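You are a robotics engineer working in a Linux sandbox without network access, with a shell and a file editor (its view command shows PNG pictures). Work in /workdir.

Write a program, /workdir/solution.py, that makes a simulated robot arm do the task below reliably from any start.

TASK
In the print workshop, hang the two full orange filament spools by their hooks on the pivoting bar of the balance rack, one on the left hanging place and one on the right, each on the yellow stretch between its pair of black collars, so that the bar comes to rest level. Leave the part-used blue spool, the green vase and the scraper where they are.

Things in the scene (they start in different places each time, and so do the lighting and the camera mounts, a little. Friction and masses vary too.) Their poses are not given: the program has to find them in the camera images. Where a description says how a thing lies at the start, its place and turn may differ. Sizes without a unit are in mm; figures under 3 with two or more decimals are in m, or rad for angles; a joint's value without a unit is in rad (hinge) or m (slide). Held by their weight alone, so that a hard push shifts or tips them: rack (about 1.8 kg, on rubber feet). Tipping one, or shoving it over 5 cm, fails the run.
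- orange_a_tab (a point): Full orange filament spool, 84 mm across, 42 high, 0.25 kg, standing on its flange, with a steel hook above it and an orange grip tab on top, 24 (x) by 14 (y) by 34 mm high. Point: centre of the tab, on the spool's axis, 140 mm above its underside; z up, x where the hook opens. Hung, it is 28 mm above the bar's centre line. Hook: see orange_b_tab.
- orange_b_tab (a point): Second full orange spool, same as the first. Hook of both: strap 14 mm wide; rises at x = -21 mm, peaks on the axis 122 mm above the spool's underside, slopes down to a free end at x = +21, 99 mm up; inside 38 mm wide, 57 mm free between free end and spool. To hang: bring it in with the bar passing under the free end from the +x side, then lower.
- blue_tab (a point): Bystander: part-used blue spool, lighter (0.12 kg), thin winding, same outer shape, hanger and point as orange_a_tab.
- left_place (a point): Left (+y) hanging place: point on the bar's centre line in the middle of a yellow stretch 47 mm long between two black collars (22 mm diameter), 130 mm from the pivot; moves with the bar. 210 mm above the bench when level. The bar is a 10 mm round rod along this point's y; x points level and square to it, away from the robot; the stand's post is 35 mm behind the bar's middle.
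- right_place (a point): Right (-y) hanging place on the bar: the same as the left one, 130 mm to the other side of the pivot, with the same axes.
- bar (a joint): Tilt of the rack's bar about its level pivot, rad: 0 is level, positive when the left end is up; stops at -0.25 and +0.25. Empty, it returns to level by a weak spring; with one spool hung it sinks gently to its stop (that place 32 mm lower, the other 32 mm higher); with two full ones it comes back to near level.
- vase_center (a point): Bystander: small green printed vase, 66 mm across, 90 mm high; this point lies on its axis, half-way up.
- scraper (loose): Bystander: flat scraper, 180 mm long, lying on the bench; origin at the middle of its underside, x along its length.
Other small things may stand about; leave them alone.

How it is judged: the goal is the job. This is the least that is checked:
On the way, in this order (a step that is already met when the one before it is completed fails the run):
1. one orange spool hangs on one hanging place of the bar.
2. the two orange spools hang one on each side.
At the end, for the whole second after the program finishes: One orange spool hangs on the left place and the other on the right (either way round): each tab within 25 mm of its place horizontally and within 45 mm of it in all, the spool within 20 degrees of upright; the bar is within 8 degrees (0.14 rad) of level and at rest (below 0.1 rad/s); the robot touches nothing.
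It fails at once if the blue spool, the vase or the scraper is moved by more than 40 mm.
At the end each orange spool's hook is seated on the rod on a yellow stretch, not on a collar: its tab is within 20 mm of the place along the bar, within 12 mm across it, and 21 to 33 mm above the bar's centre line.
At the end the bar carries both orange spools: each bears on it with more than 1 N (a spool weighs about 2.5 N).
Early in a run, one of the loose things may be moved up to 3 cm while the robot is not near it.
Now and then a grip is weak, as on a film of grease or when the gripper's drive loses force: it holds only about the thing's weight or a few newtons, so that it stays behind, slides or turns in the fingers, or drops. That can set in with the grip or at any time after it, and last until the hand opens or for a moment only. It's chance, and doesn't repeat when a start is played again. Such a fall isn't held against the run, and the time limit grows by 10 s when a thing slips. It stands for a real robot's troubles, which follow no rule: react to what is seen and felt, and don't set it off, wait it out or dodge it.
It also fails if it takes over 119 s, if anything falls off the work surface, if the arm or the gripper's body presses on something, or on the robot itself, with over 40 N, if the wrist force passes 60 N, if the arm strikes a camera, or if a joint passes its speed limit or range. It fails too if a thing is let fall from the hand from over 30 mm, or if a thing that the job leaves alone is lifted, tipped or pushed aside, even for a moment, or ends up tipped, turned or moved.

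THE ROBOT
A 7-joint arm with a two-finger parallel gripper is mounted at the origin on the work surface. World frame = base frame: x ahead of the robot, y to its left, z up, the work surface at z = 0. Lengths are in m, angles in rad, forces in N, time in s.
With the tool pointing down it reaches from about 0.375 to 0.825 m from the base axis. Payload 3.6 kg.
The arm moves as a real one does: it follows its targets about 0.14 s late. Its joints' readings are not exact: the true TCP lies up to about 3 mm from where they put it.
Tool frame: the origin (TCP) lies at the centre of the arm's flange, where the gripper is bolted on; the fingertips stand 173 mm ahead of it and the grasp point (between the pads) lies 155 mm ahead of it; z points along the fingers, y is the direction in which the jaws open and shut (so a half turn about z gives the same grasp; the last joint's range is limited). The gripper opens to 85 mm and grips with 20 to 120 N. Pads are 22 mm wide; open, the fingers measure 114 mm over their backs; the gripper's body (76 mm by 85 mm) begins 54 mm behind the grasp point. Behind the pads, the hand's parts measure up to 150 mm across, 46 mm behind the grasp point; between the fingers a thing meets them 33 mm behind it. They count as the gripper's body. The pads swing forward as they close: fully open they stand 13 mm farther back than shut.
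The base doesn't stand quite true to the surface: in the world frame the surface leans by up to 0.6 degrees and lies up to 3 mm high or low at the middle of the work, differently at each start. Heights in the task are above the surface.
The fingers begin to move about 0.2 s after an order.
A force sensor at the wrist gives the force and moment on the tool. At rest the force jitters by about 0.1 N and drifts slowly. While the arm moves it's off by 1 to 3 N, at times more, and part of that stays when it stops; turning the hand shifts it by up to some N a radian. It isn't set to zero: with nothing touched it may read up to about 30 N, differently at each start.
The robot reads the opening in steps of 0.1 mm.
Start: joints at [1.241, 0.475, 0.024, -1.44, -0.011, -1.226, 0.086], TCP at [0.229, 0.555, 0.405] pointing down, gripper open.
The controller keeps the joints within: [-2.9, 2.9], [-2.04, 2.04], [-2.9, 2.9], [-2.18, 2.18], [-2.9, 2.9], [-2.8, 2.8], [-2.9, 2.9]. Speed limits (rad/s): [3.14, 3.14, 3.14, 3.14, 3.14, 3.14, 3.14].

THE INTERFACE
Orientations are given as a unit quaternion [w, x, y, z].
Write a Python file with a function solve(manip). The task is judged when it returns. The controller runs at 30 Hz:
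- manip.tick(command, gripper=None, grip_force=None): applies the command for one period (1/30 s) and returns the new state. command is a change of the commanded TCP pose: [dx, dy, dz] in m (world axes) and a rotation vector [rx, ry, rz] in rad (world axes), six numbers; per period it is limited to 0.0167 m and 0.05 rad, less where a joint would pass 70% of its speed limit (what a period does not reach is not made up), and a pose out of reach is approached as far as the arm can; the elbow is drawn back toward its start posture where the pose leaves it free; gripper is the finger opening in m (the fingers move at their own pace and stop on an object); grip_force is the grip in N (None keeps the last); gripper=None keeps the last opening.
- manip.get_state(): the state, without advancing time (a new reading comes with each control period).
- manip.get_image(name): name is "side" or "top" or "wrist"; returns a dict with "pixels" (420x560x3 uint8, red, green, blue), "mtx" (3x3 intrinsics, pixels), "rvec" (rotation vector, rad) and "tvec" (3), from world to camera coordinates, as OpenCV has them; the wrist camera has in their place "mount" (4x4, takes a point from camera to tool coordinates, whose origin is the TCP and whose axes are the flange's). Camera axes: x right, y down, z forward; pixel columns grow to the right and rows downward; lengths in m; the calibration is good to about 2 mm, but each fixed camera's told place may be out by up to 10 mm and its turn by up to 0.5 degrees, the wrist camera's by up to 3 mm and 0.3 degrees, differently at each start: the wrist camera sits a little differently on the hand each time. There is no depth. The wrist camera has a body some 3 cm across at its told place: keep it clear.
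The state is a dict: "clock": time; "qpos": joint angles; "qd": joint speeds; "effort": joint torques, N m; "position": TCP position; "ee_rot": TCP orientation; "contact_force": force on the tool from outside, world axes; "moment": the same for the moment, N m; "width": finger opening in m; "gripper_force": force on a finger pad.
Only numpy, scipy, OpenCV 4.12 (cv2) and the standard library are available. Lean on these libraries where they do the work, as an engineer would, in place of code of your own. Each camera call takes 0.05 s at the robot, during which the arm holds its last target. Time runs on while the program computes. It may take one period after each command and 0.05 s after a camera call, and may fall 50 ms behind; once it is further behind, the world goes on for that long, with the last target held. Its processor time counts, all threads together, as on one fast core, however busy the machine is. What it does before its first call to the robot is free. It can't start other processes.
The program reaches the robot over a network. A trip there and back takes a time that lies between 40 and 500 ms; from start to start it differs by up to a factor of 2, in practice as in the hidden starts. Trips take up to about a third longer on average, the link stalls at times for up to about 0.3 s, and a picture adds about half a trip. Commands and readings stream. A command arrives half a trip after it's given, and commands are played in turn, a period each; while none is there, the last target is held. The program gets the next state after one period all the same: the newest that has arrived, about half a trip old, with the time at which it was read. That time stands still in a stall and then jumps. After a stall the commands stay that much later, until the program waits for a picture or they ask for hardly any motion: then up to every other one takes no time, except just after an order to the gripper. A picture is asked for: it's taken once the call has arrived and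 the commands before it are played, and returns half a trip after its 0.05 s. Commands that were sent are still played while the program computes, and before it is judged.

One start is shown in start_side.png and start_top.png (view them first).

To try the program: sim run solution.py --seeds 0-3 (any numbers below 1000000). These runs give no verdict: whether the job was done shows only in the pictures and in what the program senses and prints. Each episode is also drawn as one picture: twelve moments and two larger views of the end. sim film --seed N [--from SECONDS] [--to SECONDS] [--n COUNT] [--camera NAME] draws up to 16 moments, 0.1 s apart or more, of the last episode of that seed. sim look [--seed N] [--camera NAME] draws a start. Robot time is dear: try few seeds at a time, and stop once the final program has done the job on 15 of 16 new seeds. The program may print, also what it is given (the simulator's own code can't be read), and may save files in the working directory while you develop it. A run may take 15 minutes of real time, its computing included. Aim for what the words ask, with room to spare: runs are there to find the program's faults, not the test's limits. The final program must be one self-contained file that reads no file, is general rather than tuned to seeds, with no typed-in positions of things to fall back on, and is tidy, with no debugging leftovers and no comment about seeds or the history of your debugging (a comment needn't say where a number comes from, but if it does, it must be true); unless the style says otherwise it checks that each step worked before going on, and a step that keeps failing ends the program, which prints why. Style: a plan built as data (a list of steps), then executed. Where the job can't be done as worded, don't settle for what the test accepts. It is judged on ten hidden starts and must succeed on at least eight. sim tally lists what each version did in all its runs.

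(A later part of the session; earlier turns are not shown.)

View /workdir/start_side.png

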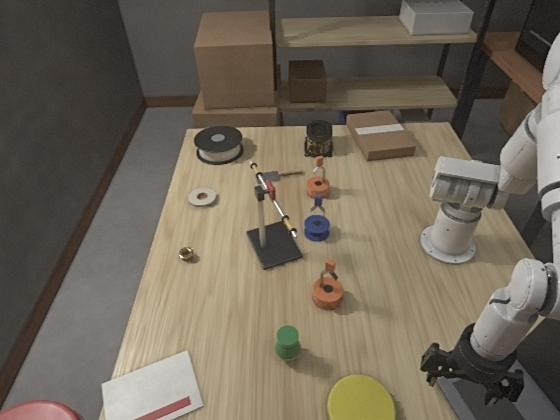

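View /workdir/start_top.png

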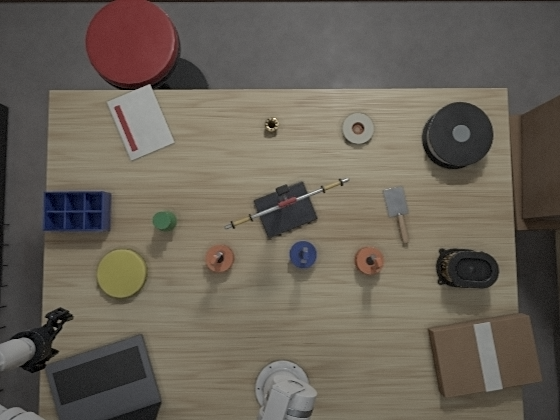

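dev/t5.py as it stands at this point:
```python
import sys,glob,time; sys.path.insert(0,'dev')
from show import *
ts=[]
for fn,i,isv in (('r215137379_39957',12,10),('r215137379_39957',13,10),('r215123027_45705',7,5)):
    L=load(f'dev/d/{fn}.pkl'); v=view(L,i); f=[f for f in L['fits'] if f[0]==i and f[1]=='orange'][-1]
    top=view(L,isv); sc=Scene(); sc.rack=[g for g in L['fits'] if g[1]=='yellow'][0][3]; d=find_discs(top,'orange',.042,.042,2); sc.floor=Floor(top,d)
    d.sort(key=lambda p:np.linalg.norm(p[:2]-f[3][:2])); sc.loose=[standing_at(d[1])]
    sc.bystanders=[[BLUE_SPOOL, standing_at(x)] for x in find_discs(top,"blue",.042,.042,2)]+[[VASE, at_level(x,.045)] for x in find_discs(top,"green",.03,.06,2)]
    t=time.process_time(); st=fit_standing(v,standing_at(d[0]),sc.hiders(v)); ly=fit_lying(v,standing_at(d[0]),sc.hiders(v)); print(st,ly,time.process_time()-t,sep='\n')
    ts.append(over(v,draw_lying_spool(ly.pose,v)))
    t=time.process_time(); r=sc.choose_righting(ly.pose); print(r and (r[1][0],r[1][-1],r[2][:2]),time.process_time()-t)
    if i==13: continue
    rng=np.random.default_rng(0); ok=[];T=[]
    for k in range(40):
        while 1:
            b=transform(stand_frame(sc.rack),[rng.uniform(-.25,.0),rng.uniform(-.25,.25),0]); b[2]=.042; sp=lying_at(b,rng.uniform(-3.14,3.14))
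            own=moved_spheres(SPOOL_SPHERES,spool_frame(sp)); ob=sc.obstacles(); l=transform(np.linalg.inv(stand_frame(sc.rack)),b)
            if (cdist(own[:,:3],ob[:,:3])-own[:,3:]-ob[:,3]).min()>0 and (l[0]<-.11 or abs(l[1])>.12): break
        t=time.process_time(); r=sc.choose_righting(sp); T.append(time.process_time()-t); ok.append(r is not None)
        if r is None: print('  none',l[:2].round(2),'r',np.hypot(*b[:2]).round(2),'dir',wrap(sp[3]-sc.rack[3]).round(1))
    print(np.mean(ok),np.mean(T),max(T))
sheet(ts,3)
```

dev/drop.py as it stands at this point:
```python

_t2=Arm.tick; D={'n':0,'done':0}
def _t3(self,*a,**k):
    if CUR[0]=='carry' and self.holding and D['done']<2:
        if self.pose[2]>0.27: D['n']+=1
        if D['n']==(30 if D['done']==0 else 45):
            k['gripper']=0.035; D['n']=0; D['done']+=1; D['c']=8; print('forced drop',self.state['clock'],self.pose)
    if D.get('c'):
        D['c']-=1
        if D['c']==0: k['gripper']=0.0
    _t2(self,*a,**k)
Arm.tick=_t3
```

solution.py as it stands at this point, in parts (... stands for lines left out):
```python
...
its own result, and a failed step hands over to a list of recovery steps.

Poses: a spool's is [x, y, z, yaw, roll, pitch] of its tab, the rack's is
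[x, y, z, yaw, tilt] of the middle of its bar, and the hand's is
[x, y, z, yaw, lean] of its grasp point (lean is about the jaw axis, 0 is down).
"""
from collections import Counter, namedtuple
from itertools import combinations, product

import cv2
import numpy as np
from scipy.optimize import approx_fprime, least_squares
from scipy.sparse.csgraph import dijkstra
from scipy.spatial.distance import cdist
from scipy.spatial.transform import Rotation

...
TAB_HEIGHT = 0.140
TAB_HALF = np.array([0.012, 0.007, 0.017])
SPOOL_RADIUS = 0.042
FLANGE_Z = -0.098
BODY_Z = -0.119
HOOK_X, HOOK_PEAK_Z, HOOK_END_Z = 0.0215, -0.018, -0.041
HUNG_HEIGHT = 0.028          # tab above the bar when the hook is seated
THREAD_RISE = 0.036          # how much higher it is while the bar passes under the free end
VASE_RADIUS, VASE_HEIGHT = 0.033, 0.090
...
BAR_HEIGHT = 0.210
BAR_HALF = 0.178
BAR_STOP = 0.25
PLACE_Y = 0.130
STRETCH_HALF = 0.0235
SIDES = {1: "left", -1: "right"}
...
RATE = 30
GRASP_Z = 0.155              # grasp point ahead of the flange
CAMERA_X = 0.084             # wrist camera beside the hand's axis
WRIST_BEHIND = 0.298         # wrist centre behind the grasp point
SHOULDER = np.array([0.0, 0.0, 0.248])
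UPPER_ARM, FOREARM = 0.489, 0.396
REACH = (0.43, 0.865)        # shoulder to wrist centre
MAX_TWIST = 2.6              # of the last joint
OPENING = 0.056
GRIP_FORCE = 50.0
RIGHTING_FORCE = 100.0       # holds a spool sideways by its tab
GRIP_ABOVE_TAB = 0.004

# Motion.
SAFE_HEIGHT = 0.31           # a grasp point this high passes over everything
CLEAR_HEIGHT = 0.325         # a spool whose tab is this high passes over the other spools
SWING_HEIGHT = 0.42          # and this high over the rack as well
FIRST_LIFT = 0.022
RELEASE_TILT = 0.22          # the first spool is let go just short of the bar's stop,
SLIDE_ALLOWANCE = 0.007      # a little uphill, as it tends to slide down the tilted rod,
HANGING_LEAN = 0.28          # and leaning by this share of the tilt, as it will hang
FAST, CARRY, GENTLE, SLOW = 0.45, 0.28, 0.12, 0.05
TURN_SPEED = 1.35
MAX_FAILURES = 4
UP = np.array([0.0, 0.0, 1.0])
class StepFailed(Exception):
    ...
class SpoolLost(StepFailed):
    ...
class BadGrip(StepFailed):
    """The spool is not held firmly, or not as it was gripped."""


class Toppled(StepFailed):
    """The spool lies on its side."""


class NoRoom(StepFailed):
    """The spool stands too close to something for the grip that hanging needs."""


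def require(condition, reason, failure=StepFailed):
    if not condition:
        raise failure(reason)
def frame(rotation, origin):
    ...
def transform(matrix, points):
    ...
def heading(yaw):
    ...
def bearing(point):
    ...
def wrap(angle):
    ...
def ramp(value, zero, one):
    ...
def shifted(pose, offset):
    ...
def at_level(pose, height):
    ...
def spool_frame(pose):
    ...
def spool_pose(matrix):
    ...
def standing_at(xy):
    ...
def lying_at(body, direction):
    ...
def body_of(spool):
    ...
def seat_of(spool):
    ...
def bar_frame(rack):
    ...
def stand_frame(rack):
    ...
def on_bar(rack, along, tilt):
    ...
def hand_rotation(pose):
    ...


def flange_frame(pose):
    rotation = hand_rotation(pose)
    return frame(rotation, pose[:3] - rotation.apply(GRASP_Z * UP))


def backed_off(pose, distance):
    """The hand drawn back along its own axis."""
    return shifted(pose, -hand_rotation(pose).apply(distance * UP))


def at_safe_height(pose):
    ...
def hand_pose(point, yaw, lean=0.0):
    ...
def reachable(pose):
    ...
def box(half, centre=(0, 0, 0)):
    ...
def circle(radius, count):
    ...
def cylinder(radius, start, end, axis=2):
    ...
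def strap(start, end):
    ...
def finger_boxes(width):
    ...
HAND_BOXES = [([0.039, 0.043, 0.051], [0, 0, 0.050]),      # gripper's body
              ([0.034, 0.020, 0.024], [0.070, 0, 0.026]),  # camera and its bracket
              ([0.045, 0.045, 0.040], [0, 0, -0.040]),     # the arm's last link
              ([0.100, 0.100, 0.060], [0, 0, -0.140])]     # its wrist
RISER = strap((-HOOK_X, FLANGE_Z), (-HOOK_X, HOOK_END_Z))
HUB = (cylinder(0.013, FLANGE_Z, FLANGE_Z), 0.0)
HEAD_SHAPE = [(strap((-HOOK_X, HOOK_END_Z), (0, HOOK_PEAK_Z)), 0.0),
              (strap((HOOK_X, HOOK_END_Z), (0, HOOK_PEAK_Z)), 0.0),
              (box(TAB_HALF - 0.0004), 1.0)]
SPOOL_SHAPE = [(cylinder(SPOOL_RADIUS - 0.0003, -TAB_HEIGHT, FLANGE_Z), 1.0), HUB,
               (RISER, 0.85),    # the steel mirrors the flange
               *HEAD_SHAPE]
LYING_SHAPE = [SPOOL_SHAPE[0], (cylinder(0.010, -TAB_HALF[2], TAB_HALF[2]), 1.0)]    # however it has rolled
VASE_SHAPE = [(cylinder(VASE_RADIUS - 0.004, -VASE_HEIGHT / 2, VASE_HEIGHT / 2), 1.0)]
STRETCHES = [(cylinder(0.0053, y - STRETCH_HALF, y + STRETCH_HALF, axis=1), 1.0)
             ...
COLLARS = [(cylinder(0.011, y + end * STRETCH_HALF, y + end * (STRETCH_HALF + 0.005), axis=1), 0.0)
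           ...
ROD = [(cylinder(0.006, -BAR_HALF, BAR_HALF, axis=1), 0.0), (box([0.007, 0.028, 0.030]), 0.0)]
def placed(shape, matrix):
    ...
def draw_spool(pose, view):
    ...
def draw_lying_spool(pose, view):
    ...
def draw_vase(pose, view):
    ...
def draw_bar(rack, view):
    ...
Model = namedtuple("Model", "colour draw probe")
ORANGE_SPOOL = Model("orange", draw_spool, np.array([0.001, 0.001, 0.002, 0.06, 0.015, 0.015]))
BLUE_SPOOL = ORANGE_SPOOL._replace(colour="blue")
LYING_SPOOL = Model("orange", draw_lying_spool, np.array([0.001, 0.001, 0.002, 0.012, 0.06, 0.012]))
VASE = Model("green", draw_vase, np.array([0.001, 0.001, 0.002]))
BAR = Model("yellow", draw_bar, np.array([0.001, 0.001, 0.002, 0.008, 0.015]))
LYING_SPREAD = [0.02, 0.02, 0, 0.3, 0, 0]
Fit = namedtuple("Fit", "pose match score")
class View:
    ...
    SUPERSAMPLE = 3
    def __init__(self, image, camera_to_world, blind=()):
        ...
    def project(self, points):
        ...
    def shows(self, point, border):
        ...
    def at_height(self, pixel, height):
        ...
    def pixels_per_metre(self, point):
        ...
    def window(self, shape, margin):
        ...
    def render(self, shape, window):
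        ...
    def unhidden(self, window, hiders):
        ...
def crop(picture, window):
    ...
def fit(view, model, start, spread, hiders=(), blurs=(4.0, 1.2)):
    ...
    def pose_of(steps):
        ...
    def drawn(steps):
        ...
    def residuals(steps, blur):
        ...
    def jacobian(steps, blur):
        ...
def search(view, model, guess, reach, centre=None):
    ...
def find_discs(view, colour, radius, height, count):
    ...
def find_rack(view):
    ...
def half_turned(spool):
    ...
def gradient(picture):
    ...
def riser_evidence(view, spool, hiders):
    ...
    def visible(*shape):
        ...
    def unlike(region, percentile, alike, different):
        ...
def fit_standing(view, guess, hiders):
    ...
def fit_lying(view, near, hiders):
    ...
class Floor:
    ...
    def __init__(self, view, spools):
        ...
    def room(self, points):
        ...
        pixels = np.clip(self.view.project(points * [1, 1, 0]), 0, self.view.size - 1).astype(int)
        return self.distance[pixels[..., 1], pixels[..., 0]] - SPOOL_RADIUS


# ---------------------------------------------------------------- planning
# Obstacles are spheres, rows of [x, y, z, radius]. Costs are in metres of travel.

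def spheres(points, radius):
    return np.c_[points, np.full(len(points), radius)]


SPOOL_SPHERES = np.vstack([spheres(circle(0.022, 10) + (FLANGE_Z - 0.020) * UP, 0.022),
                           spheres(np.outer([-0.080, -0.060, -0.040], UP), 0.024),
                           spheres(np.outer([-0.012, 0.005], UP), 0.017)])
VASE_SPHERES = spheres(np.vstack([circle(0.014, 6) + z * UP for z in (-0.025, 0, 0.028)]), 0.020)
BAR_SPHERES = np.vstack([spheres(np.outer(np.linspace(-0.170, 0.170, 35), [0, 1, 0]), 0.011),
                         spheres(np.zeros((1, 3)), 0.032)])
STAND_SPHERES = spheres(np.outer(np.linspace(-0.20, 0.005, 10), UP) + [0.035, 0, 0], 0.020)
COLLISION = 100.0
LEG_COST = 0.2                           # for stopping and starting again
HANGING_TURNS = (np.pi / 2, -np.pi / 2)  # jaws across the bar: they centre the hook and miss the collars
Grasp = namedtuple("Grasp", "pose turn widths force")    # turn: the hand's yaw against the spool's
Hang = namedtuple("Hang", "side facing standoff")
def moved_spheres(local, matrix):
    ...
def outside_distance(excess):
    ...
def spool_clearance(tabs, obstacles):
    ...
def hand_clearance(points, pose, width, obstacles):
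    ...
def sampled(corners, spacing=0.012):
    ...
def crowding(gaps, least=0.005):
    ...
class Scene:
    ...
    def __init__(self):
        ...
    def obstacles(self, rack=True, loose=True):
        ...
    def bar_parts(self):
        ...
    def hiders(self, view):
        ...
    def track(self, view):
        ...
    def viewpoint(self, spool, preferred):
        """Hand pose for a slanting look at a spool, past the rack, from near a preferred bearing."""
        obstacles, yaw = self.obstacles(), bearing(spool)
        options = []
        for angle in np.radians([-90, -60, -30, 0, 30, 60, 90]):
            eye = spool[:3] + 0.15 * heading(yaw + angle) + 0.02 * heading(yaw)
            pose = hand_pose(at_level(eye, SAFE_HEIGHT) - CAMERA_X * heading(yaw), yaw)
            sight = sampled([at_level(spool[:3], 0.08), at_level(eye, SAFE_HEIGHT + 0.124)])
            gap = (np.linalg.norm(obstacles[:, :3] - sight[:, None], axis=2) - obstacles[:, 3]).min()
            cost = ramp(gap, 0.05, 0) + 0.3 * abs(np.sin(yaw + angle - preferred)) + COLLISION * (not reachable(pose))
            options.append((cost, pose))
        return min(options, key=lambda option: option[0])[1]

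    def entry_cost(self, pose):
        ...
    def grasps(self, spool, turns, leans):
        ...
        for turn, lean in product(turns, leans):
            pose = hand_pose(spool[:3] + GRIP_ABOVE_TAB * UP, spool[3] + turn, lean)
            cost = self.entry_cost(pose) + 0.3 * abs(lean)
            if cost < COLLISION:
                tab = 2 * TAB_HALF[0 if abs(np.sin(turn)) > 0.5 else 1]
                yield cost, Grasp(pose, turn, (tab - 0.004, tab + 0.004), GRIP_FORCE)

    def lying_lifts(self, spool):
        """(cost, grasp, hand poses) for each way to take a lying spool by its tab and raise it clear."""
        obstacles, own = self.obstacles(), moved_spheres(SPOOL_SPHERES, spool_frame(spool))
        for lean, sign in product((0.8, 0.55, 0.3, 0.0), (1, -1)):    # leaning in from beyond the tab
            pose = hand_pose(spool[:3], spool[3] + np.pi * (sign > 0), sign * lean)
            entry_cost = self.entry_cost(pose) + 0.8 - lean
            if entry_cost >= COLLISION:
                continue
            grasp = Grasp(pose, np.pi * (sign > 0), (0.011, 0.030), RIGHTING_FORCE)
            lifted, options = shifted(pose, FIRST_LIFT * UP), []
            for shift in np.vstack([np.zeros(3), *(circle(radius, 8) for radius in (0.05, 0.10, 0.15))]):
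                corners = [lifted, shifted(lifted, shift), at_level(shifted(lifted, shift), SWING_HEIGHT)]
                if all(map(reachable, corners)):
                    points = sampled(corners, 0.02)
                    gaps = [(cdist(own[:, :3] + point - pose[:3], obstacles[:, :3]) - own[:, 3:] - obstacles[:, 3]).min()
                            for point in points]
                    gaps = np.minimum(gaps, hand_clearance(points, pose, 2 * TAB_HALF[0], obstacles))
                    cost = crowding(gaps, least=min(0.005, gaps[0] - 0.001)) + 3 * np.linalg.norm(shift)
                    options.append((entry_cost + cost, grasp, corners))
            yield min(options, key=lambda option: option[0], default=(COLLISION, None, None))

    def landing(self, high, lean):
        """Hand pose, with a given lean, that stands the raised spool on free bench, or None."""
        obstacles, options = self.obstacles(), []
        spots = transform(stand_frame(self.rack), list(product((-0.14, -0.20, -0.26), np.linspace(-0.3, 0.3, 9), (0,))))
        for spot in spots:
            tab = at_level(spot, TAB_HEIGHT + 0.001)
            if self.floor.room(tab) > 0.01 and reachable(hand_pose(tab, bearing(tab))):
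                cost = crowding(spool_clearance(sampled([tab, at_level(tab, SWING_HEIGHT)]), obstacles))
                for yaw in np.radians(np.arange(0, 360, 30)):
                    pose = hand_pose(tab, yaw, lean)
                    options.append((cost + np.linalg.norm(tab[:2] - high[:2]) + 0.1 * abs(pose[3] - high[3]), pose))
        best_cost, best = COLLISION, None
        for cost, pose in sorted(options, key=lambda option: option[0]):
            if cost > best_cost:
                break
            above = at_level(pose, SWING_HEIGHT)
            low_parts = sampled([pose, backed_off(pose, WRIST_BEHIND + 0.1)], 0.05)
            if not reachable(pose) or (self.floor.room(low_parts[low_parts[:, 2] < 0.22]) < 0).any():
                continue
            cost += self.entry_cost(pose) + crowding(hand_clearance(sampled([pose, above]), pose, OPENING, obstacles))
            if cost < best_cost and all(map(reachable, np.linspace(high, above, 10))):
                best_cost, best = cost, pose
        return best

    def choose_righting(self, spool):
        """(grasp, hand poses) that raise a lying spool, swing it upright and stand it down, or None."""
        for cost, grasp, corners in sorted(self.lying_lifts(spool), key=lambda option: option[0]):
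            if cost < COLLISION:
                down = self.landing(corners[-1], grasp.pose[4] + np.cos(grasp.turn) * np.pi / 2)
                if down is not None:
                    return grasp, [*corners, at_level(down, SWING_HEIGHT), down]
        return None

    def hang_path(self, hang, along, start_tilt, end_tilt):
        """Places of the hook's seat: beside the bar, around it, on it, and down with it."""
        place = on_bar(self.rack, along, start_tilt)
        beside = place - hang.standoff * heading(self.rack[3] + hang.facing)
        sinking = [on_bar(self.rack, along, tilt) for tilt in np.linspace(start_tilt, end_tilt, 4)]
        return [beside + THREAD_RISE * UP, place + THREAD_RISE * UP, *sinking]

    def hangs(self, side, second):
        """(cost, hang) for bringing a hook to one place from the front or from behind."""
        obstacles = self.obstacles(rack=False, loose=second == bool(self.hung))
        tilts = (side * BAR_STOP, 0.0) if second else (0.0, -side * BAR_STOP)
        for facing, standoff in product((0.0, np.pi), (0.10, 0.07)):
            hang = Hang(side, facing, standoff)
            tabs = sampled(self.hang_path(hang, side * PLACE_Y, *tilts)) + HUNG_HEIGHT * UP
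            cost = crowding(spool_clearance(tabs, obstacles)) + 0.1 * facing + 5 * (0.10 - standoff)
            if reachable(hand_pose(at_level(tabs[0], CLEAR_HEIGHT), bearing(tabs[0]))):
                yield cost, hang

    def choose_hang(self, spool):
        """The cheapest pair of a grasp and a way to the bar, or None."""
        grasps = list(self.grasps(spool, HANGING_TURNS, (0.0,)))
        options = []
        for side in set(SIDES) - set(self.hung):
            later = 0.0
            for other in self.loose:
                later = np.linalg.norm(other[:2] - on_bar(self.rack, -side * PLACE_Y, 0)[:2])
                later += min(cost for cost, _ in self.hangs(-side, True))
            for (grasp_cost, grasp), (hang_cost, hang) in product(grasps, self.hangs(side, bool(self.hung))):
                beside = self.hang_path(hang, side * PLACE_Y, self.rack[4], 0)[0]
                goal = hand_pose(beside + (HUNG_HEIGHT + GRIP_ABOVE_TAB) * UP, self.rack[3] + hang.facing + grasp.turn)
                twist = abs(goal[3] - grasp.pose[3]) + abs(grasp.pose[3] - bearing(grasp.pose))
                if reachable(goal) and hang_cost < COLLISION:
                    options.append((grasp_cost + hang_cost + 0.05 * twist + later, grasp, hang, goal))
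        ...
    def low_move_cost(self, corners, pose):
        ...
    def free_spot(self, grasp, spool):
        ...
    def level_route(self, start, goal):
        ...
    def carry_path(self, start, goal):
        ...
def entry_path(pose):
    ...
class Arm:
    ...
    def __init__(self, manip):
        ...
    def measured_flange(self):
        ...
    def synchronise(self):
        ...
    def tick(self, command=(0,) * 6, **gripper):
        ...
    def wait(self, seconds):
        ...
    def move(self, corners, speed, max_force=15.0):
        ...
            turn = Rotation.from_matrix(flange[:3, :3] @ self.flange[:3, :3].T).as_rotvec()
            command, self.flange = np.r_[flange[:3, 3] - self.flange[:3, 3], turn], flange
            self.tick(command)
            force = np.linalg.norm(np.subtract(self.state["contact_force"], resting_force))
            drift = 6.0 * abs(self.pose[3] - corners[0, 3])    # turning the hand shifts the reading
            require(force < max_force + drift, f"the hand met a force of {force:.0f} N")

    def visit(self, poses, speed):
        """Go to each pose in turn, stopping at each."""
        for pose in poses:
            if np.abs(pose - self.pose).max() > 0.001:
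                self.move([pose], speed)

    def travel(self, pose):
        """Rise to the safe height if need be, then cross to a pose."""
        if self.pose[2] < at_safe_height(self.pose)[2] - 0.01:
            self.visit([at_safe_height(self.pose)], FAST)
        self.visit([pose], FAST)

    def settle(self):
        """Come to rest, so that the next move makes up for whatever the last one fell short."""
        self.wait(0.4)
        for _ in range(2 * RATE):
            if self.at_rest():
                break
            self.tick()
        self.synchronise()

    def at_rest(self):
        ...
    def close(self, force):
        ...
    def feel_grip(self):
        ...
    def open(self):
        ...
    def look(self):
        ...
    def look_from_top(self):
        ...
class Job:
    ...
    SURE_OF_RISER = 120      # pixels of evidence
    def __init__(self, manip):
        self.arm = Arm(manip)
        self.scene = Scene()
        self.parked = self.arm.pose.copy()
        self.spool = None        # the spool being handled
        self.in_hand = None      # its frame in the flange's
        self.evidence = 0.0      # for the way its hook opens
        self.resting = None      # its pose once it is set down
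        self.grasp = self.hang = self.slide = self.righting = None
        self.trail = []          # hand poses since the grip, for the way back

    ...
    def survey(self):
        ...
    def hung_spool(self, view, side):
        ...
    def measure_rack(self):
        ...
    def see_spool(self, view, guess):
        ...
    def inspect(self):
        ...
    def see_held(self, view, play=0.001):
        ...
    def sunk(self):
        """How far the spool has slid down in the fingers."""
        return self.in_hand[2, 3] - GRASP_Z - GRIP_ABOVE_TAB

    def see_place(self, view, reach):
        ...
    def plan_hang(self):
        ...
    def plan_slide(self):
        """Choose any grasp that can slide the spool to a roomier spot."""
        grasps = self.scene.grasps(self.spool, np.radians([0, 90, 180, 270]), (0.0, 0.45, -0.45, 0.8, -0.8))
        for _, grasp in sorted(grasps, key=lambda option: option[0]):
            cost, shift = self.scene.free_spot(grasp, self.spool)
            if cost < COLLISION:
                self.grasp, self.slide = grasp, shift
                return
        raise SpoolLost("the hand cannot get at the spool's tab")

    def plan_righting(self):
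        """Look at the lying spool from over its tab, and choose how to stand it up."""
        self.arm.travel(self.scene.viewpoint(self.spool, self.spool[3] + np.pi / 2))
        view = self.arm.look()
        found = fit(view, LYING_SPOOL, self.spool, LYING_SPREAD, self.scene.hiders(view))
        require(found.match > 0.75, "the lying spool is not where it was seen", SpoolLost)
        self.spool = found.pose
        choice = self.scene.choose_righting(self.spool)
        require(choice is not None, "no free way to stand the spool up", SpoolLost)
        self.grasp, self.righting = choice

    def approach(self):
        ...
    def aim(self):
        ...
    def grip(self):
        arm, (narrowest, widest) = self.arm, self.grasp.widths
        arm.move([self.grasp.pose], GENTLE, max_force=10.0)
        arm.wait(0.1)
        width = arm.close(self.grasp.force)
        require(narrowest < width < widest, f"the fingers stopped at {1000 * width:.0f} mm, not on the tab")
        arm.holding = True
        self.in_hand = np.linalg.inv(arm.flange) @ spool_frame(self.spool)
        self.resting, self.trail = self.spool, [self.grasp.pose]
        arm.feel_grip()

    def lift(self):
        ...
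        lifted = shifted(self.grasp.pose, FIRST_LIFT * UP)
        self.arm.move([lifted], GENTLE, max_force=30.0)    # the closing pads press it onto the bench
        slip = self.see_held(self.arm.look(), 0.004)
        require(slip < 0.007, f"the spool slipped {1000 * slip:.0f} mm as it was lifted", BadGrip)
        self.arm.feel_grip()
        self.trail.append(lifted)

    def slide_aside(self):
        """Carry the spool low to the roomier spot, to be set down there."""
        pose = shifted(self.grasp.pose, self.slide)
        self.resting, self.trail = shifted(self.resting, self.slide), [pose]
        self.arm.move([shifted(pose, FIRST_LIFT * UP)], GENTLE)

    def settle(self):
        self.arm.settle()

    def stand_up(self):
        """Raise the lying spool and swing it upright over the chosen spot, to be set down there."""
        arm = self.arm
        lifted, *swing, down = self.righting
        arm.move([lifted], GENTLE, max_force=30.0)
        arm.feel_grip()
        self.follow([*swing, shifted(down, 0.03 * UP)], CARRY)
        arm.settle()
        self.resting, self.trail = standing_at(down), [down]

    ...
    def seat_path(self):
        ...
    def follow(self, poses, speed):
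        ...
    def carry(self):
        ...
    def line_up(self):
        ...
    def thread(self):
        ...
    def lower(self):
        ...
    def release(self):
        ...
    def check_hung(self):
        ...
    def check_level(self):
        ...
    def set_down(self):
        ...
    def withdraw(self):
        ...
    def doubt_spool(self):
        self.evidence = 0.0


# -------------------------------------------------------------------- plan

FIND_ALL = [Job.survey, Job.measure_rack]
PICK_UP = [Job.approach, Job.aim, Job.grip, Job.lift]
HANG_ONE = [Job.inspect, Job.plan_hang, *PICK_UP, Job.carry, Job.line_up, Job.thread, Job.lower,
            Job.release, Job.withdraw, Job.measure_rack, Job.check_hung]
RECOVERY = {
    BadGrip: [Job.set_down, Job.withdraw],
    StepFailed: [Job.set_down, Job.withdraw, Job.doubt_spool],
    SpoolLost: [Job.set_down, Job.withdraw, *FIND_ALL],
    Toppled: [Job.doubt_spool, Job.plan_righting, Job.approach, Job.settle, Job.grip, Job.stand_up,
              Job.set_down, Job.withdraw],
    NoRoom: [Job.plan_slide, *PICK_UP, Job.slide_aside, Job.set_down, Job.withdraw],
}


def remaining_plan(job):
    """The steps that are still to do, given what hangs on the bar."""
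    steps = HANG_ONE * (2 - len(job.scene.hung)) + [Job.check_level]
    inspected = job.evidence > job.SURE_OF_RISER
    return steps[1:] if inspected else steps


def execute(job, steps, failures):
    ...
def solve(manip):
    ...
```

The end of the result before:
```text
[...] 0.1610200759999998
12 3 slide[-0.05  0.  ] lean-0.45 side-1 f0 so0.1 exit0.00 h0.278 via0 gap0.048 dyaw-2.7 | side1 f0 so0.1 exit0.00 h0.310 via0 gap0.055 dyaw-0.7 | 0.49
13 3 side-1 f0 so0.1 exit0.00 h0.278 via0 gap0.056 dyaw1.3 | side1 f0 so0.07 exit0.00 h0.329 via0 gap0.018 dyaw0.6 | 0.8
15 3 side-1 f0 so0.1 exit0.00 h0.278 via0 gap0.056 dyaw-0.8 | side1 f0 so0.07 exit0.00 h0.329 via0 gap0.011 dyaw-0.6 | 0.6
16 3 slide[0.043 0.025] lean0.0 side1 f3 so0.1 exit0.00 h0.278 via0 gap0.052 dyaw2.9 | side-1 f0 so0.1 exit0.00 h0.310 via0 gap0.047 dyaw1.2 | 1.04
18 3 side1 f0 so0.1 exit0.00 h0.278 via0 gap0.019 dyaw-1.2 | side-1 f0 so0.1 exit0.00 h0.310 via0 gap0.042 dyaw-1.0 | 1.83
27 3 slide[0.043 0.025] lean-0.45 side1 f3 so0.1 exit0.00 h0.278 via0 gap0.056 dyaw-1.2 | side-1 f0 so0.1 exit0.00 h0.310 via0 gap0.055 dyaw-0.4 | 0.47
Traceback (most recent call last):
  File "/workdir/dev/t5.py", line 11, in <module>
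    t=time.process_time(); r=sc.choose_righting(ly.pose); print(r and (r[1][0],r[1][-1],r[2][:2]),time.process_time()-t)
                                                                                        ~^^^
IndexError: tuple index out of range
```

```bash
cd /workdir; python3 - <<'E'
exec(open('dev/ed.py').read())
rep("OPENING = 0.056","OPENING = 0.064")
between("    def lying_lifts(","    def landing(",'''    def held_cost(self, spool, grasp, hands):
        """Cost of taking a spool, however it is held, through hand poses."""
        if not all(map(reachable, hands)):
            return COLLISION
        obstacles, gaps = self.obstacles(), []
        in_hand = np.linalg.inv(flange_frame(grasp.pose)) @ spool_frame(spool)
        for hand in hands:
            own = moved_spheres(SPOOL_SPHERES, flange_frame(hand) @ in_hand)
            gaps.append(min(hand_clearance(hand[None, :3], hand, grasp.widths[1], obstacles)[0],
                            (cdist(own[:, :3], obstacles[:, :3]) - own[:, 3:] - obstacles[:, 3]).min()))
        return crowding(np.array(gaps), least=min(0.005, gaps[0] - 0.001))

    def lying_grasps(self, spool):
        """(cost, grasp) for each free way to a lying spool's tab, leaning in from beyond it."""
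        for lean, turn in product((0.8, 0.55, 0.3, 0.0), (0.0, np.pi)):
            pose = hand_pose(spool[:3], spool[3] + turn, -np.cos(turn) * lean)
            if (cost := self.entry_cost(pose) + 0.8 - lean) < COLLISION:
                yield cost, Grasp(pose, turn, (0.011, 0.030), RIGHTING_FORCE)

''')
between("    def choose_righting(","    def hang_path(",'''    def choose_righting(self, spool):
        """(grasp, hand poses) that raise a lying spool, swing it upright and stand it down, or None."""
        for _, grasp in sorted(self.lying_grasps(spool), key=first):
            lifted, lifts = shifted(grasp.pose, FIRST_LIFT * UP), []
            for shift in np.vstack([np.zeros(3), circle(0.05, 8), circle(0.10, 8)]):
                out = shifted(lifted, shift)
                high = at_level(out, SWING_HEIGHT)
                cost = self.held_cost(spool, grasp, [*np.linspace(lifted, out, 4), *np.linspace(out, high, 14)])
                lifts.append((cost + 3 * np.linalg.norm(shift), out, high))
            cost, out, high = min(lifts, key=first)
            down = self.landing(high, high[4] + np.cos(grasp.turn) * np.pi / 2) if cost < COLLISION else None
            if down is not None:
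                return grasp, [lifted, out, high, at_level(down, SWING_HEIGHT), down]
        return None

    def choose_turn(self, spool):
        """(grasp, change of hand pose) that turn a lying spool, held by its rims, to free its tab; or None."""
        body, options = body_of(spool), []
        grasps = []
        for turn, lean in product(HANGING_TURNS, (0.0, 0.4, -0.4)):
            pose = backed_off(hand_pose(body, spool[3] + turn, lean), SPOOL_RADIUS + 0.002)
            if (cost := self.entry_cost(pose) + abs(lean)) < COLLISION:
                grasps.append((cost, Grasp(pose, turn, (0.037, 0.046), GRIP_FORCE)))
        for shift, swing in product(np.vstack([np.zeros(3), circle(0.05, 6), circle(0.10, 6)]), np.arange(-3, 4) * 0.6):
            if self.floor.room(body + shift) > 0:
                options += [(cost + 5 * np.linalg.norm(shift) + 0.2 * abs(swing), grasp, np.r_[shift, swing, 0])
                            for cost, grasp in grasps]
        for _, grasp, change in sorted(options, key=first):
            lifted = shifted(grasp.pose, FIRST_LIFT * UP)
            turned = moved_with(spool, grasp.pose, grasp.pose + change)
            if (any(cost < 1.5 for cost, _ in self.lying_grasps(turned))
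                    and self.held_cost(spool, grasp, np.linspace(lifted, lifted + change, 10)) < COLLISION
                    and self.entry_cost(grasp.pose + change) < COLLISION):
                return grasp, change
        return None

''')
rep('''def backed_off(''','''def moved_with(spool, hand_before, hand_after):
    """Where a held spool gets to when the hand moves."""
    return spool_pose(flange_frame(hand_after) @ np.linalg.inv(flange_frame(hand_before)) @ spool_frame(spool))


def backed_off(''')
s=s.replace("key=lambda option: option[0]","key=first")
rep("def spheres(","first = itemgetter(0)\n\n\ndef spheres(")
rep("from itertools import combinations, product\n","from itertools import combinations, product\nfrom operator import itemgetter\n")
rep("self.grasp, self.slide = grasp, shift","self.grasp, self.slide = grasp, np.r_[shift, 0, 0]")
between("    def slide_aside(self):","    def settle(self):\n        self.arm",'''    def slide_aside(self):
        """Carry the spool low to where it has more room, to be set down there."""
        pose = self.grasp.pose + self.slide
        self.arm.visit([shifted(self.grasp.pose, FIRST_LIFT * UP)], GENTLE, max_force=30.0)
        self.arm.move([shifted(pose, FIRST_LIFT * UP)], GENTLE)
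        self.resting, self.trail = moved_with(self.resting, self.grasp.pose, pose), [pose]

''')
rep("def visit(self, poses, speed):","def visit(self, poses, speed, max_force=15.0):")
rep("> 0.001:\n                self.move([pose], speed)","> 0.003:\n                self.move([pose], speed, max_force)")
rep('''require(choice is not None, "no free way to stand the spool up", SpoolLost)
        self.grasp, self.righting = choice
''','''require(choice is not None, "no free way to stand the spool up as it lies", TabBlocked)
        self.grasp, self.righting = choice

    def plan_turn(self):
        choice = self.scene.choose_turn(self.spool)
        require(choice is not None, "the hand cannot get at the lying spool", SpoolLost)
        self.grasp, self.slide = choice
''')
rep('''class NoRoom(''','''class TabBlocked(StepFailed):
    """The tab of the lying spool is out of reach, or too close to something."""


class NoRoom(''')
between("RECOVERY = {","def remaining_plan",'''GRIP_LYING = [Job.approach, Job.settle, Job.grip]
LET_GO = [Job.set_down, Job.withdraw]
STAND_UP = [Job.doubt_spool, Job.plan_righting, *GRIP_LYING, Job.stand_up, *LET_GO]
RECOVERY = {
    BadGrip: LET_GO,
    StepFailed: [*LET_GO, Job.doubt_spool],
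    SpoolLost: [*LET_GO, *FIND_ALL],
    NoRoom: [Job.plan_slide, *PICK_UP, Job.slide_aside, *LET_GO],
    Toppled: STAND_UP,
    TabBlocked: [Job.plan_turn, *GRIP_LYING, Job.slide_aside, *LET_GO, *STAND_UP],
}


''')
rep("""        found = fit(view, LYING_SPOOL, self.spool, LYING_SPREAD, self.scene.hiders(view))
""","""        guess = search(view, LYING_SPOOL, self.spool, 0.04)
        found = fit(view, LYING_SPOOL, guess, LYING_SPREAD, self.scene.hiders(view))
""")
save()
t=open('dev/t5.py').read().replace("print(r and (r[1][0],r[1][-1],r[2][:2]),","print(r and (r[1][0],r[1][-1]),sc.choose_turn(ly.pose),")
t=t.replace("r=sc.choose_righting(sp); T.append","r=sc.choose_righting(sp)\n        if r is None and (c:=sc.choose_turn(sp)): r=sc.choose_righting(moved_with(sp,c[0].pose,c[0].pose+c[1])); r is None and print('turn then none')\n        T.append")
open('dev/t5.py','w').write(t)
E
python3 dev/t5.py
```

```text
Fit(pose=array([0.515 , 0.2005, 0.14  , 0.4077, 0.    , 0.    ]), match=np.float32(0.68531185), score=np.float32(1633.0869))
Fit(pose=array([0.6122, 0.2806, 0.042 , 0.7014, 0.    , 1.5708]), match=np.float32(0.91813236), score=np.float32(3751.4893))
0.16854927600000003
None (Grasp(pose=array([0.5213, 0.2038, 0.086 , 2.2722, 0.    ]), turn=1.5707963267948966, widths=(0.037, 0.046), force=50.0), array([-0.05  , -0.0866,  0.    , -1.8   ,  0.    ])) 0.3508251549999999
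  none [-0.02  0.16] r 0.66 dir 3.1
  none [-0.03 -0.14] r 0.62 dir 0.7
  none [-0.02 -0.19] r 0.64 dir 1.4
  none [-0.05  0.21] r 0.65 dir -1.5
turn then none
  none [-0.24 -0.06] r 0.41 dir -0.5
  none [-0.03  0.16] r 0.65 dir 1.0
turn then none
  none [-0.11 -0.15] r 0.55 dir 0.1
turn then none
  none [-0.07 -0.21] r 0.59 dir -0.7
  none [-0.    0.14] r 0.67 dir -0.2
  none [-0.07  0.14] r 0.6 dir 1.8
0.75 0.161178922325 0.3290527000000001
Fit(pose=array([0.519 , 0.1968, 0.14  , 1.2193, 0.    , 0.    ]), match=np.float32(0.6642133), score=np.float32(1633.0542))
Fit(pose=array([0.6135, 0.2796, 0.042 , 0.6925, 0.    , 1.5708]), match=np.float32(0.9200565), score=np.float32(4440.824))
0.17154535799999948
None (Grasp(pose=array([0.5219, 0.2036, 0.086 , 2.2633, 0.    ]), turn=1.5707963267948966, widths=(0.037, 0.046), force=50.0), array([-0.05  , -0.0866,  0.    , -1.8   ,  0.    ])) 0.34600414900000054
Fit(pose=array([0.4027, 0.051 , 0.14  , 1.5069, 0.    , 0.    ]), match=np.float32(0.5171387), score=np.float32(155.03223))
Fit(pose=array([0.3686, 0.1577, 0.042 , 1.9523, 0.    , 1.5708]), match=np.float32(0.8703229), score=np.float32(2571.8574))
0.15492739899999997
(array([ 0.3686,  0.1577,  0.064 , -1.1893,  0.55  ]), array([ 0.4512,  0.1477,  0.141 , -1.5708, -1.0208])) (Grasp(pose=array([0.4129, 0.0473, 0.086 , 0.3815, 0.    ]), turn=-1.5707963267948966, widths=(0.037, 0.046), force=50.0), array([0., 0., 0., 0., 0.])) 0.08622446200000056
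turn then none
  none [-0.22  0.09] r 0.4 dir 0.9
  none [-0.03 -0.14] r 0.57 dir 0.8
  none [-0.05 -0.13] r 0.55 dir -2.8
turn then none
  none [-0.14  0.23] r 0.54 dir -0.0
turn then none
  none [-0.14  0.06] r 0.47 dir 3.1
  none [-0.02 -0.19] r 0.59 dir 1.4
  none [-0.24  0.11] r 0.39 dir -3.1
  none [-0.11 -0.12] r 0.49 dir -1.6
  none [-0.03 -0.14] r 0.57 dir -2.4
turn then none
  none [-0.1   0.17] r 0.55 dir -2.2
turn then none
  none [-0.24 -0.06] r 0.36 dir -0.5
turn then none
  none [-0.03  0.16] r 0.61 dir 1.0
  none [-0.03 -0.13] r 0.56 dir -2.3
turn then none
  none [-0.11 -0.15] r 0.5 dir 0.1
0.65 0.2096655697000001 0.7136456930000001
```

```bash
cd /workdir; python3 - <<'E'
exec(open('dev/ed.py').read())
rep("""and self.entry_cost(grasp.pose + change) < COLLISION):""","""and self.entry_cost(grasp.pose + change) < COLLISION and self.choose_righting(turned)):""")
rep("return self.in_hand[2, 3] - GRASP_Z - GRIP_ABOVE_TAB","return self.in_hand[2, 3] - self.as_gripped[2, 3]")
rep("        self.in_hand = np.linalg.inv(arm.flange) @ spool_frame(self.spool)\n        self.resting","        self.in_hand = self.as_gripped = np.linalg.inv(arm.flange) @ spool_frame(self.spool)\n        self.resting")
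rep("        self.in_hand = None      # its frame in the flange's\n","        self.in_hand = None      # its frame in the flange's, as last seen\n        self.as_gripped = None   # the same when the fingers closed\n")
rep("self.follow([*swing, shifted","self.follow([lifted, *swing, shifted")
save()
E
python3 dev/t5.py | grep -E "^0\.[0-9]+ |then"; sed -i "s/D\['done'\]<2/D['done']<1/; s/(30 if D\['done'\]==0 else 45)/40/" dev/drop.py;  python3 dev/mk.py dev/drop.py; sim run dev/run.py --seeds 5-7 | cut -c1-220; python3 dev/mk.py; sim run dev/run.py --seeds 27 | cut -c1-220
```

```text
0.825 0.25469020005 1.2043684690000003
0.8 0.3560885126750003 1.0357629050000021
seed 5: ran (113.82 s, 2.47 s of it while the program computed)
  peaks (forces smoothed over 0.04 s; joint_speed as a share of its limit): {'wrist_N': 9.11, 'joint_speed': 0.68}
  printed:
      0.0 measure_rack rack [0.6377 0.0937 0.2069 0.0679 0.0015] 
      4.0 inspect [ 0.4249  0.1098  0.1414 -1.7963 -0.0122  0.0049] ev 312
      5.8 plan_hang Hang(side=1, facing=0.0, standoff=0.1) turn 1.57
      7.7 aim [ 0.4238  0.1085  0.1413 -1.8645 -0.0111  0.0054] ev 626
      8.5 grip w 0.0231 f 51.3
     10.6 lift inhand [  0.7   0.  159.1] ypr [-1.867 -0.017  0.001]
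    forced drop 14.1333 [ 0.4723  0.1548  0.2751  0.5927 -0.0001]
    15.0 s, carry: the spool slid out of the fingers
     18.2 measure_rack rack [0.638  0.0931 0.2067 0.0681 0.0003] 
    23.9 s, inspect: the spool lies on its side
    25.6 s, plan_righting: no free way to stand the spool up as it lies
     28.6 grip w 0.0408 f 53.9
     35.5 plan_righting [0.3364 0.2337 0.042  2.3329 0.     1.5708] ev 0 [ 0.3364  0.2337  0.064   2.3329 -0.8   ] -> [0.3735 0.1503 0.141  2.0944 0.7708]
     42.1 grip w 0.0240 f 97.7
     56.5 inspect [ 0.3755  0.1469  0.1405 -3.0246 -0.0085 -0.0074] ev 262
     59.6 plan_hang Hang(side=1, facing=0.0, standoff=0.1) turn -1.57
     62.5 aim [ 0.3712  0.1488  0.1381 -3.0578 -0.0105 -0.0033] ev 610
     63.3 grip w 0.0232 f 51.6
     65.4 lift inhand [  0.3   0.7 159.1] ypr [-3.048 -0.007 -0.   ]
     71.8 line_up inhand [  0.6   0.7 158.9] ypr [ 0.072 -0.005 -0.   ] rack [0.6379 0.0911]
     72.6 thread inhand [  0.4   0.7 159.3] ypr [ 0.076 -0.006 -0.   ]
     79.1 measure_rack rack [ 0.6382  0.0893  0.207   0.0688 -0.25  ] 1:[ -0.8 129.1  -0.2] rp[-0.06  0.01]
     82.0 inspect [ 0.4385 -0.2867  0.14    2.8828 -0.0069 -0.0166] ev 233
     84.9 plan_hang Hang(side=-1, facing=0.0, standoff=0.1) turn -1.57
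     88.4 aim [ 0.4342 -0.2812  0.1375  2.9313 -0.0053 -0.0075] ev 533
     89.2 grip w 0.0231 f 51.2
     91.4 lift inhand [  0.8   0.3 158.9] ypr [ 2.937  0.007 -0.001]
     97.5 line_up inhand [  0.1   0.5 159.9] ypr [ 0.063  0.003 -0.001] rack [0.6331 0.0839]
     98.9 thread inhand [ -0.5   0.6 160.4] ypr [ 0.061  0.    -0.004]
    105.5 measure_rack rack [0.6373 0.0917 0.2076 0.0608 0.0205] 1:[  0.  128.9   0. ] rp[0.01 0.  ] -1:[   0.5 -138.     0.2] rp[0.01 0.  ]
    Both spools hang; the bar rests 0.8 degrees off level.
    log dev/d/r215684603_41231.pkl
seed 6: ran (98.04 s, 2.3 s of it while the program computed)
  peaks (forces smoothed over 0.04 s; joint_speed as a share of its limit): {'wrist_N': 7.65, 'joint_speed': 0.69}
  printed:
      0.0 measure_rack rack [ 0.5927  0.0757  0.2129  0.0209 -0.0002] 
      4.1 inspect [ 0.4299 -0.032   0.144   2.9104 -0.0043 -0.0141] ev 274
      5.9 plan_hang Hang(side=-1, facing=0.0, standoff=0.1) turn -1.57
      8.9 aim [ 0.4301 -0.0302  0.1463  2.8468  0.0073 -0.0107] ev 568
      9.7 grip w 0.0231 f 52.5
     11.8 lift inhand [  0.7   0.6 158.9] ypr [ 2.845  0.014 -0.008]
    forced drop 15.3333 [ 0.4452 -0.0345  0.2809  0.628   0.0001]
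    16.2 s, carry: the spool slid out of the fingers
     20.0 measure_rack rack [ 0.5933  0.0753  0.2129  0.0197 -0.0002] 
    25.7 s, inspect: the spool lies on its side
     25.7 plan_righting [0.4756 0.1636 0.042  1.4982 0.     1.5708] ev 0 [ 0.4756  0.1636  0.064   1.4982 -0.8   ] -> [ 0.4548 -0.0024  0.141   1.5708  0.7708]
     31.5 grip w 0.0228 f 97.4
     44.8 inspect [ 0.4576 -0.0064  0.1447  2.4525  0.0039 -0.0084] ev 312
     47.9 plan_hang Hang(side=-1, facing=0.0, standoff=0.1) turn -1.57
     50.3 aim [ 0.4574 -0.0041  0.146   2.3933  0.0092 -0.0079] ev 610
     51.1 grip w 0.0231 f 52.3
     53.2 lift inhand [  0.9   0.7 159.1] ypr [ 2.382  0.015 -0.006]
     58.7 line_up inhand [  0.3   0.5 160.2] ypr [ 0.03   0.014 -0.003] rack [0.5904 0.0748]
     59.9 thread inhand [ -0.2   0.3 160.6] ypr [ 0.027  0.012 -0.002]
     66.5 measure_rack rack [0.593  0.078  0.2128 0.0145 0.25  ] -1:[  -1.1 -127.7   -0.6] rp[0.07 0.02]
     69.6 inspect [ 0.3865  0.3395  0.1456 -2.2409 -0.009  -0.0081] ev 222
     72.2 plan_hang Hang(side=1, facing=0.0, standoff=0.1) turn 1.57
     75.1 aim [ 0.3879  0.3374  0.1476 -2.2444 -0.0125 -0.004 ] ev 557
     76.0 grip w 0.0231 f 52.9
     78.0 lift inhand [  1.2   0.2 158.8] ypr [-2.244 -0.023 -0.007]
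     83.6 line_up inhand [  1.    0.6 158.4] ypr [ 0.017 -0.025  0.001] rack [0.5954 0.0809]
     84.8 thread inhand [  0.5   0.9 158.6] ypr [ 0.023 -0.021  0.008]
     91.5 measure_rack rack [ 0.5915  0.0761  0.2115  0.0239 -0.0043] 1:[  0.3 132.6   0. ] rp[-0.    0.01] -1:[   0.3 -126.8    0. ] rp[-0.    0.02]
    Both spools hang; the bar rests -0.5 degrees off level.
    log dev/d/r215666835_47277.pkl
seed 7: ran (98.9 s, 2.93 s of it while the program computed)
  peaks (forces smoothed over 0.04 s; joint_speed as a share of its limit): {'wrist_N': 13.08, 'joint_speed': 0.69}
  printed:
      0.0 measure_rack rack [ 0.6342 -0.0149  0.2111 -0.2411 -0.0002] 
      4.4 inspect [ 0.4991 -0.0763  0.1447  2.1462 -0.0017 -0.0097] ev 276
      6.2 plan_hang Hang(side=-1, facing=0.0, standoff=0.1) turn -1.57
      8.4 aim [ 0.497  -0.0719  0.1429  2.1016 -0.0022 -0.0037] ev 614
      9.2 grip w 0.0231 f 52.6
     11.4 lift inhand [  0.8  -1.1 159.3] ypr [2.095 0.008 0.   ]
    forced drop 14.95 [ 0.5    -0.0837  0.2794 -0.2021 -0.0001]
    15.9 s, carry: the spool slid out of the fingers
     20.4 measure_rack rack [ 0.6352 -0.0149  0.211  -0.2421  0.0002] 
    27.0 s, inspect: the spool lies on its side
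     27.0 plan_righting [ 0.5395 -0.2817  0.042   4.7456  0.      1.5708] ev 0 [ 0.5395 -0.2817  0.064  -1.5376 -0.55  ] -> [ 0.4949  0.2514  0.141  -1.0472  1.0208]
     33.1 grip w 0.0225 f 97.7
     48.1 inspect [ 0.4947  0.2503  0.1436  0.6782  0.0023 -0.0026] ev 212
     51.1 plan_hang Hang(side=1, facing=0.0, standoff=0.1) turn -1.57
     54.6 aim [ 0.4962  0.249   0.1433  0.7095  0.0046 -0.0066] ev 519
     55.5 grip w 0.0232 f 52.7
     57.6 lift inhand [  0.3  -0.9 158.6] ypr [ 0.699  0.011 -0.003]
     62.3 line_up inhand [ -0.2  -1.1 159.1] ypr [-0.241  0.009 -0.   ] rack [ 0.6395 -0.0174]
     63.5 thread inhand [ -0.9  -1.4 160.3] ypr [-0.249  0.009 -0.002]
     70.1 measure_rack rack [ 0.6345 -0.0158  0.2115 -0.2341 -0.25  ] 1:[ -0.  129.5  -0.1] rp[-0.07 -0.  ]
     73.0 inspect [ 0.4843  0.1316  0.1411 -0.7582  0.0089 -0.0025] ev 317
     75.1 plan_hang Hang(side=-1, facing=0.0, standoff=0.1) turn 1.57
     77.1 aim [ 0.4848  0.1324  0.1423 -0.7427  0.0039  0.0018] ev 627
     78.0 grip w 0.0231 f 53.5
     80.1 lift inhand [  1.6  -1.1 158.2] ypr [-0.758 -0.    -0.005]
     84.4 line_up inhand [  1.4  -0.7 158.3] ypr [-0.268 -0.003 -0.   ] rack [ 0.6305 -0.0188]
     85.8 thread inhand [  1.1  -0.8 158.6] ypr [-0.245 -0.001  0.   ]
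     92.4 measure_rack rack [ 0.6338 -0.0164  0.21   -0.2442  0.0175] 1:[  0.2 128.5   0. ] rp[0.02 0.01] -1:[   0.8 -141.7    0.2] rp[0.03 0.02]
    Both spools hang; the bar rests 1.5 degrees off level.
    log dev/d/r215669000_28150.pkl
seed 5 drawn, picture: /workdir/pics/film_14_5.png
seed 6 drawn, picture: /workdir/pics/film_14_6.png
seed 7 drawn, picture: /workdir/pics/film_14_7.png
3 run
seed 27: ran (26.36 s, 0.81 s of it while the program computed)
  peaks (forces smoothed over 0.04 s; joint_speed as a share of its limit): {'wrist_N': 2.05, 'joint_speed': 0.47}
  printed:
      0.0 measure_rack rack [ 0.5573 -0.0148  0.2106  0.3629 -0.    ] 
      4.1 inspect [ 0.5532  0.1719  0.1451 -3.0017 -0.0035  0.0061] ev 166
    6.2 s, plan_hang: no free way to grip and hang the spool where it stands
      6.2 plan_slide Grasp(pose=array([ 0.5532,  0.1719,  0.1491,  0.1399, -0.45  ]), turn=np.float64(3.141592653589793), widths=(np.float64(0.01), np.float64(0.018000000000000002)), force=50.0) [0.025  0.0433 0.     0. 
    9.3 s, aim: the close look disagrees with the first
     10.8 inspect [ 0.5547  0.1727  0.1485 -2.9927 -0.0043 -0.0031] ev 186
    12.3 s, plan_hang: no free way to grip and hang the spool where it stands
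     12.3 plan_slide Grasp(pose=array([ 0.5547,  0.1727,  0.1525,  0.1488, -0.45  ]), turn=np.float64(3.141592653589793), widths=(np.float64(0.01), np.float64(0.018000000000000002)), force=50.0) [0.025  0.0433 0.     0. 
    15.5 s, aim: the close look disagrees with the first
     17.0 inspect [ 0.5552  0.1728  0.149  -2.9918 -0.0036 -0.004 ] ev 187
    18.7 s, plan_hang: no free way to grip and hang the spool where it stands
     18.7 plan_slide Grasp(pose=array([ 0.5552,  0.1728,  0.153 ,  0.1498, -0.45  ]), turn=np.float64(3.141592653589793), widths=(np.float64(0.01), np.float64(0.018000000000000002)), force=50.0) [0.025  0.0433 0.     0. 
    21.8 s, aim: the close look disagrees with the first
     23.3 inspect [ 0.5549  0.1726  0.1486 -2.9937 -0.0038 -0.0022] ev 187
    24.9 s, plan_hang: no free way to grip and hang the spool where it stands
    Giving up: step 'plan_hang' keeps failing: no free way to grip and hang the spool where it stands
    log dev/d/r215716145_50874.pkl
seed 27 drawn, picture: /workdir/pics/film_15_27.png
1 run
```

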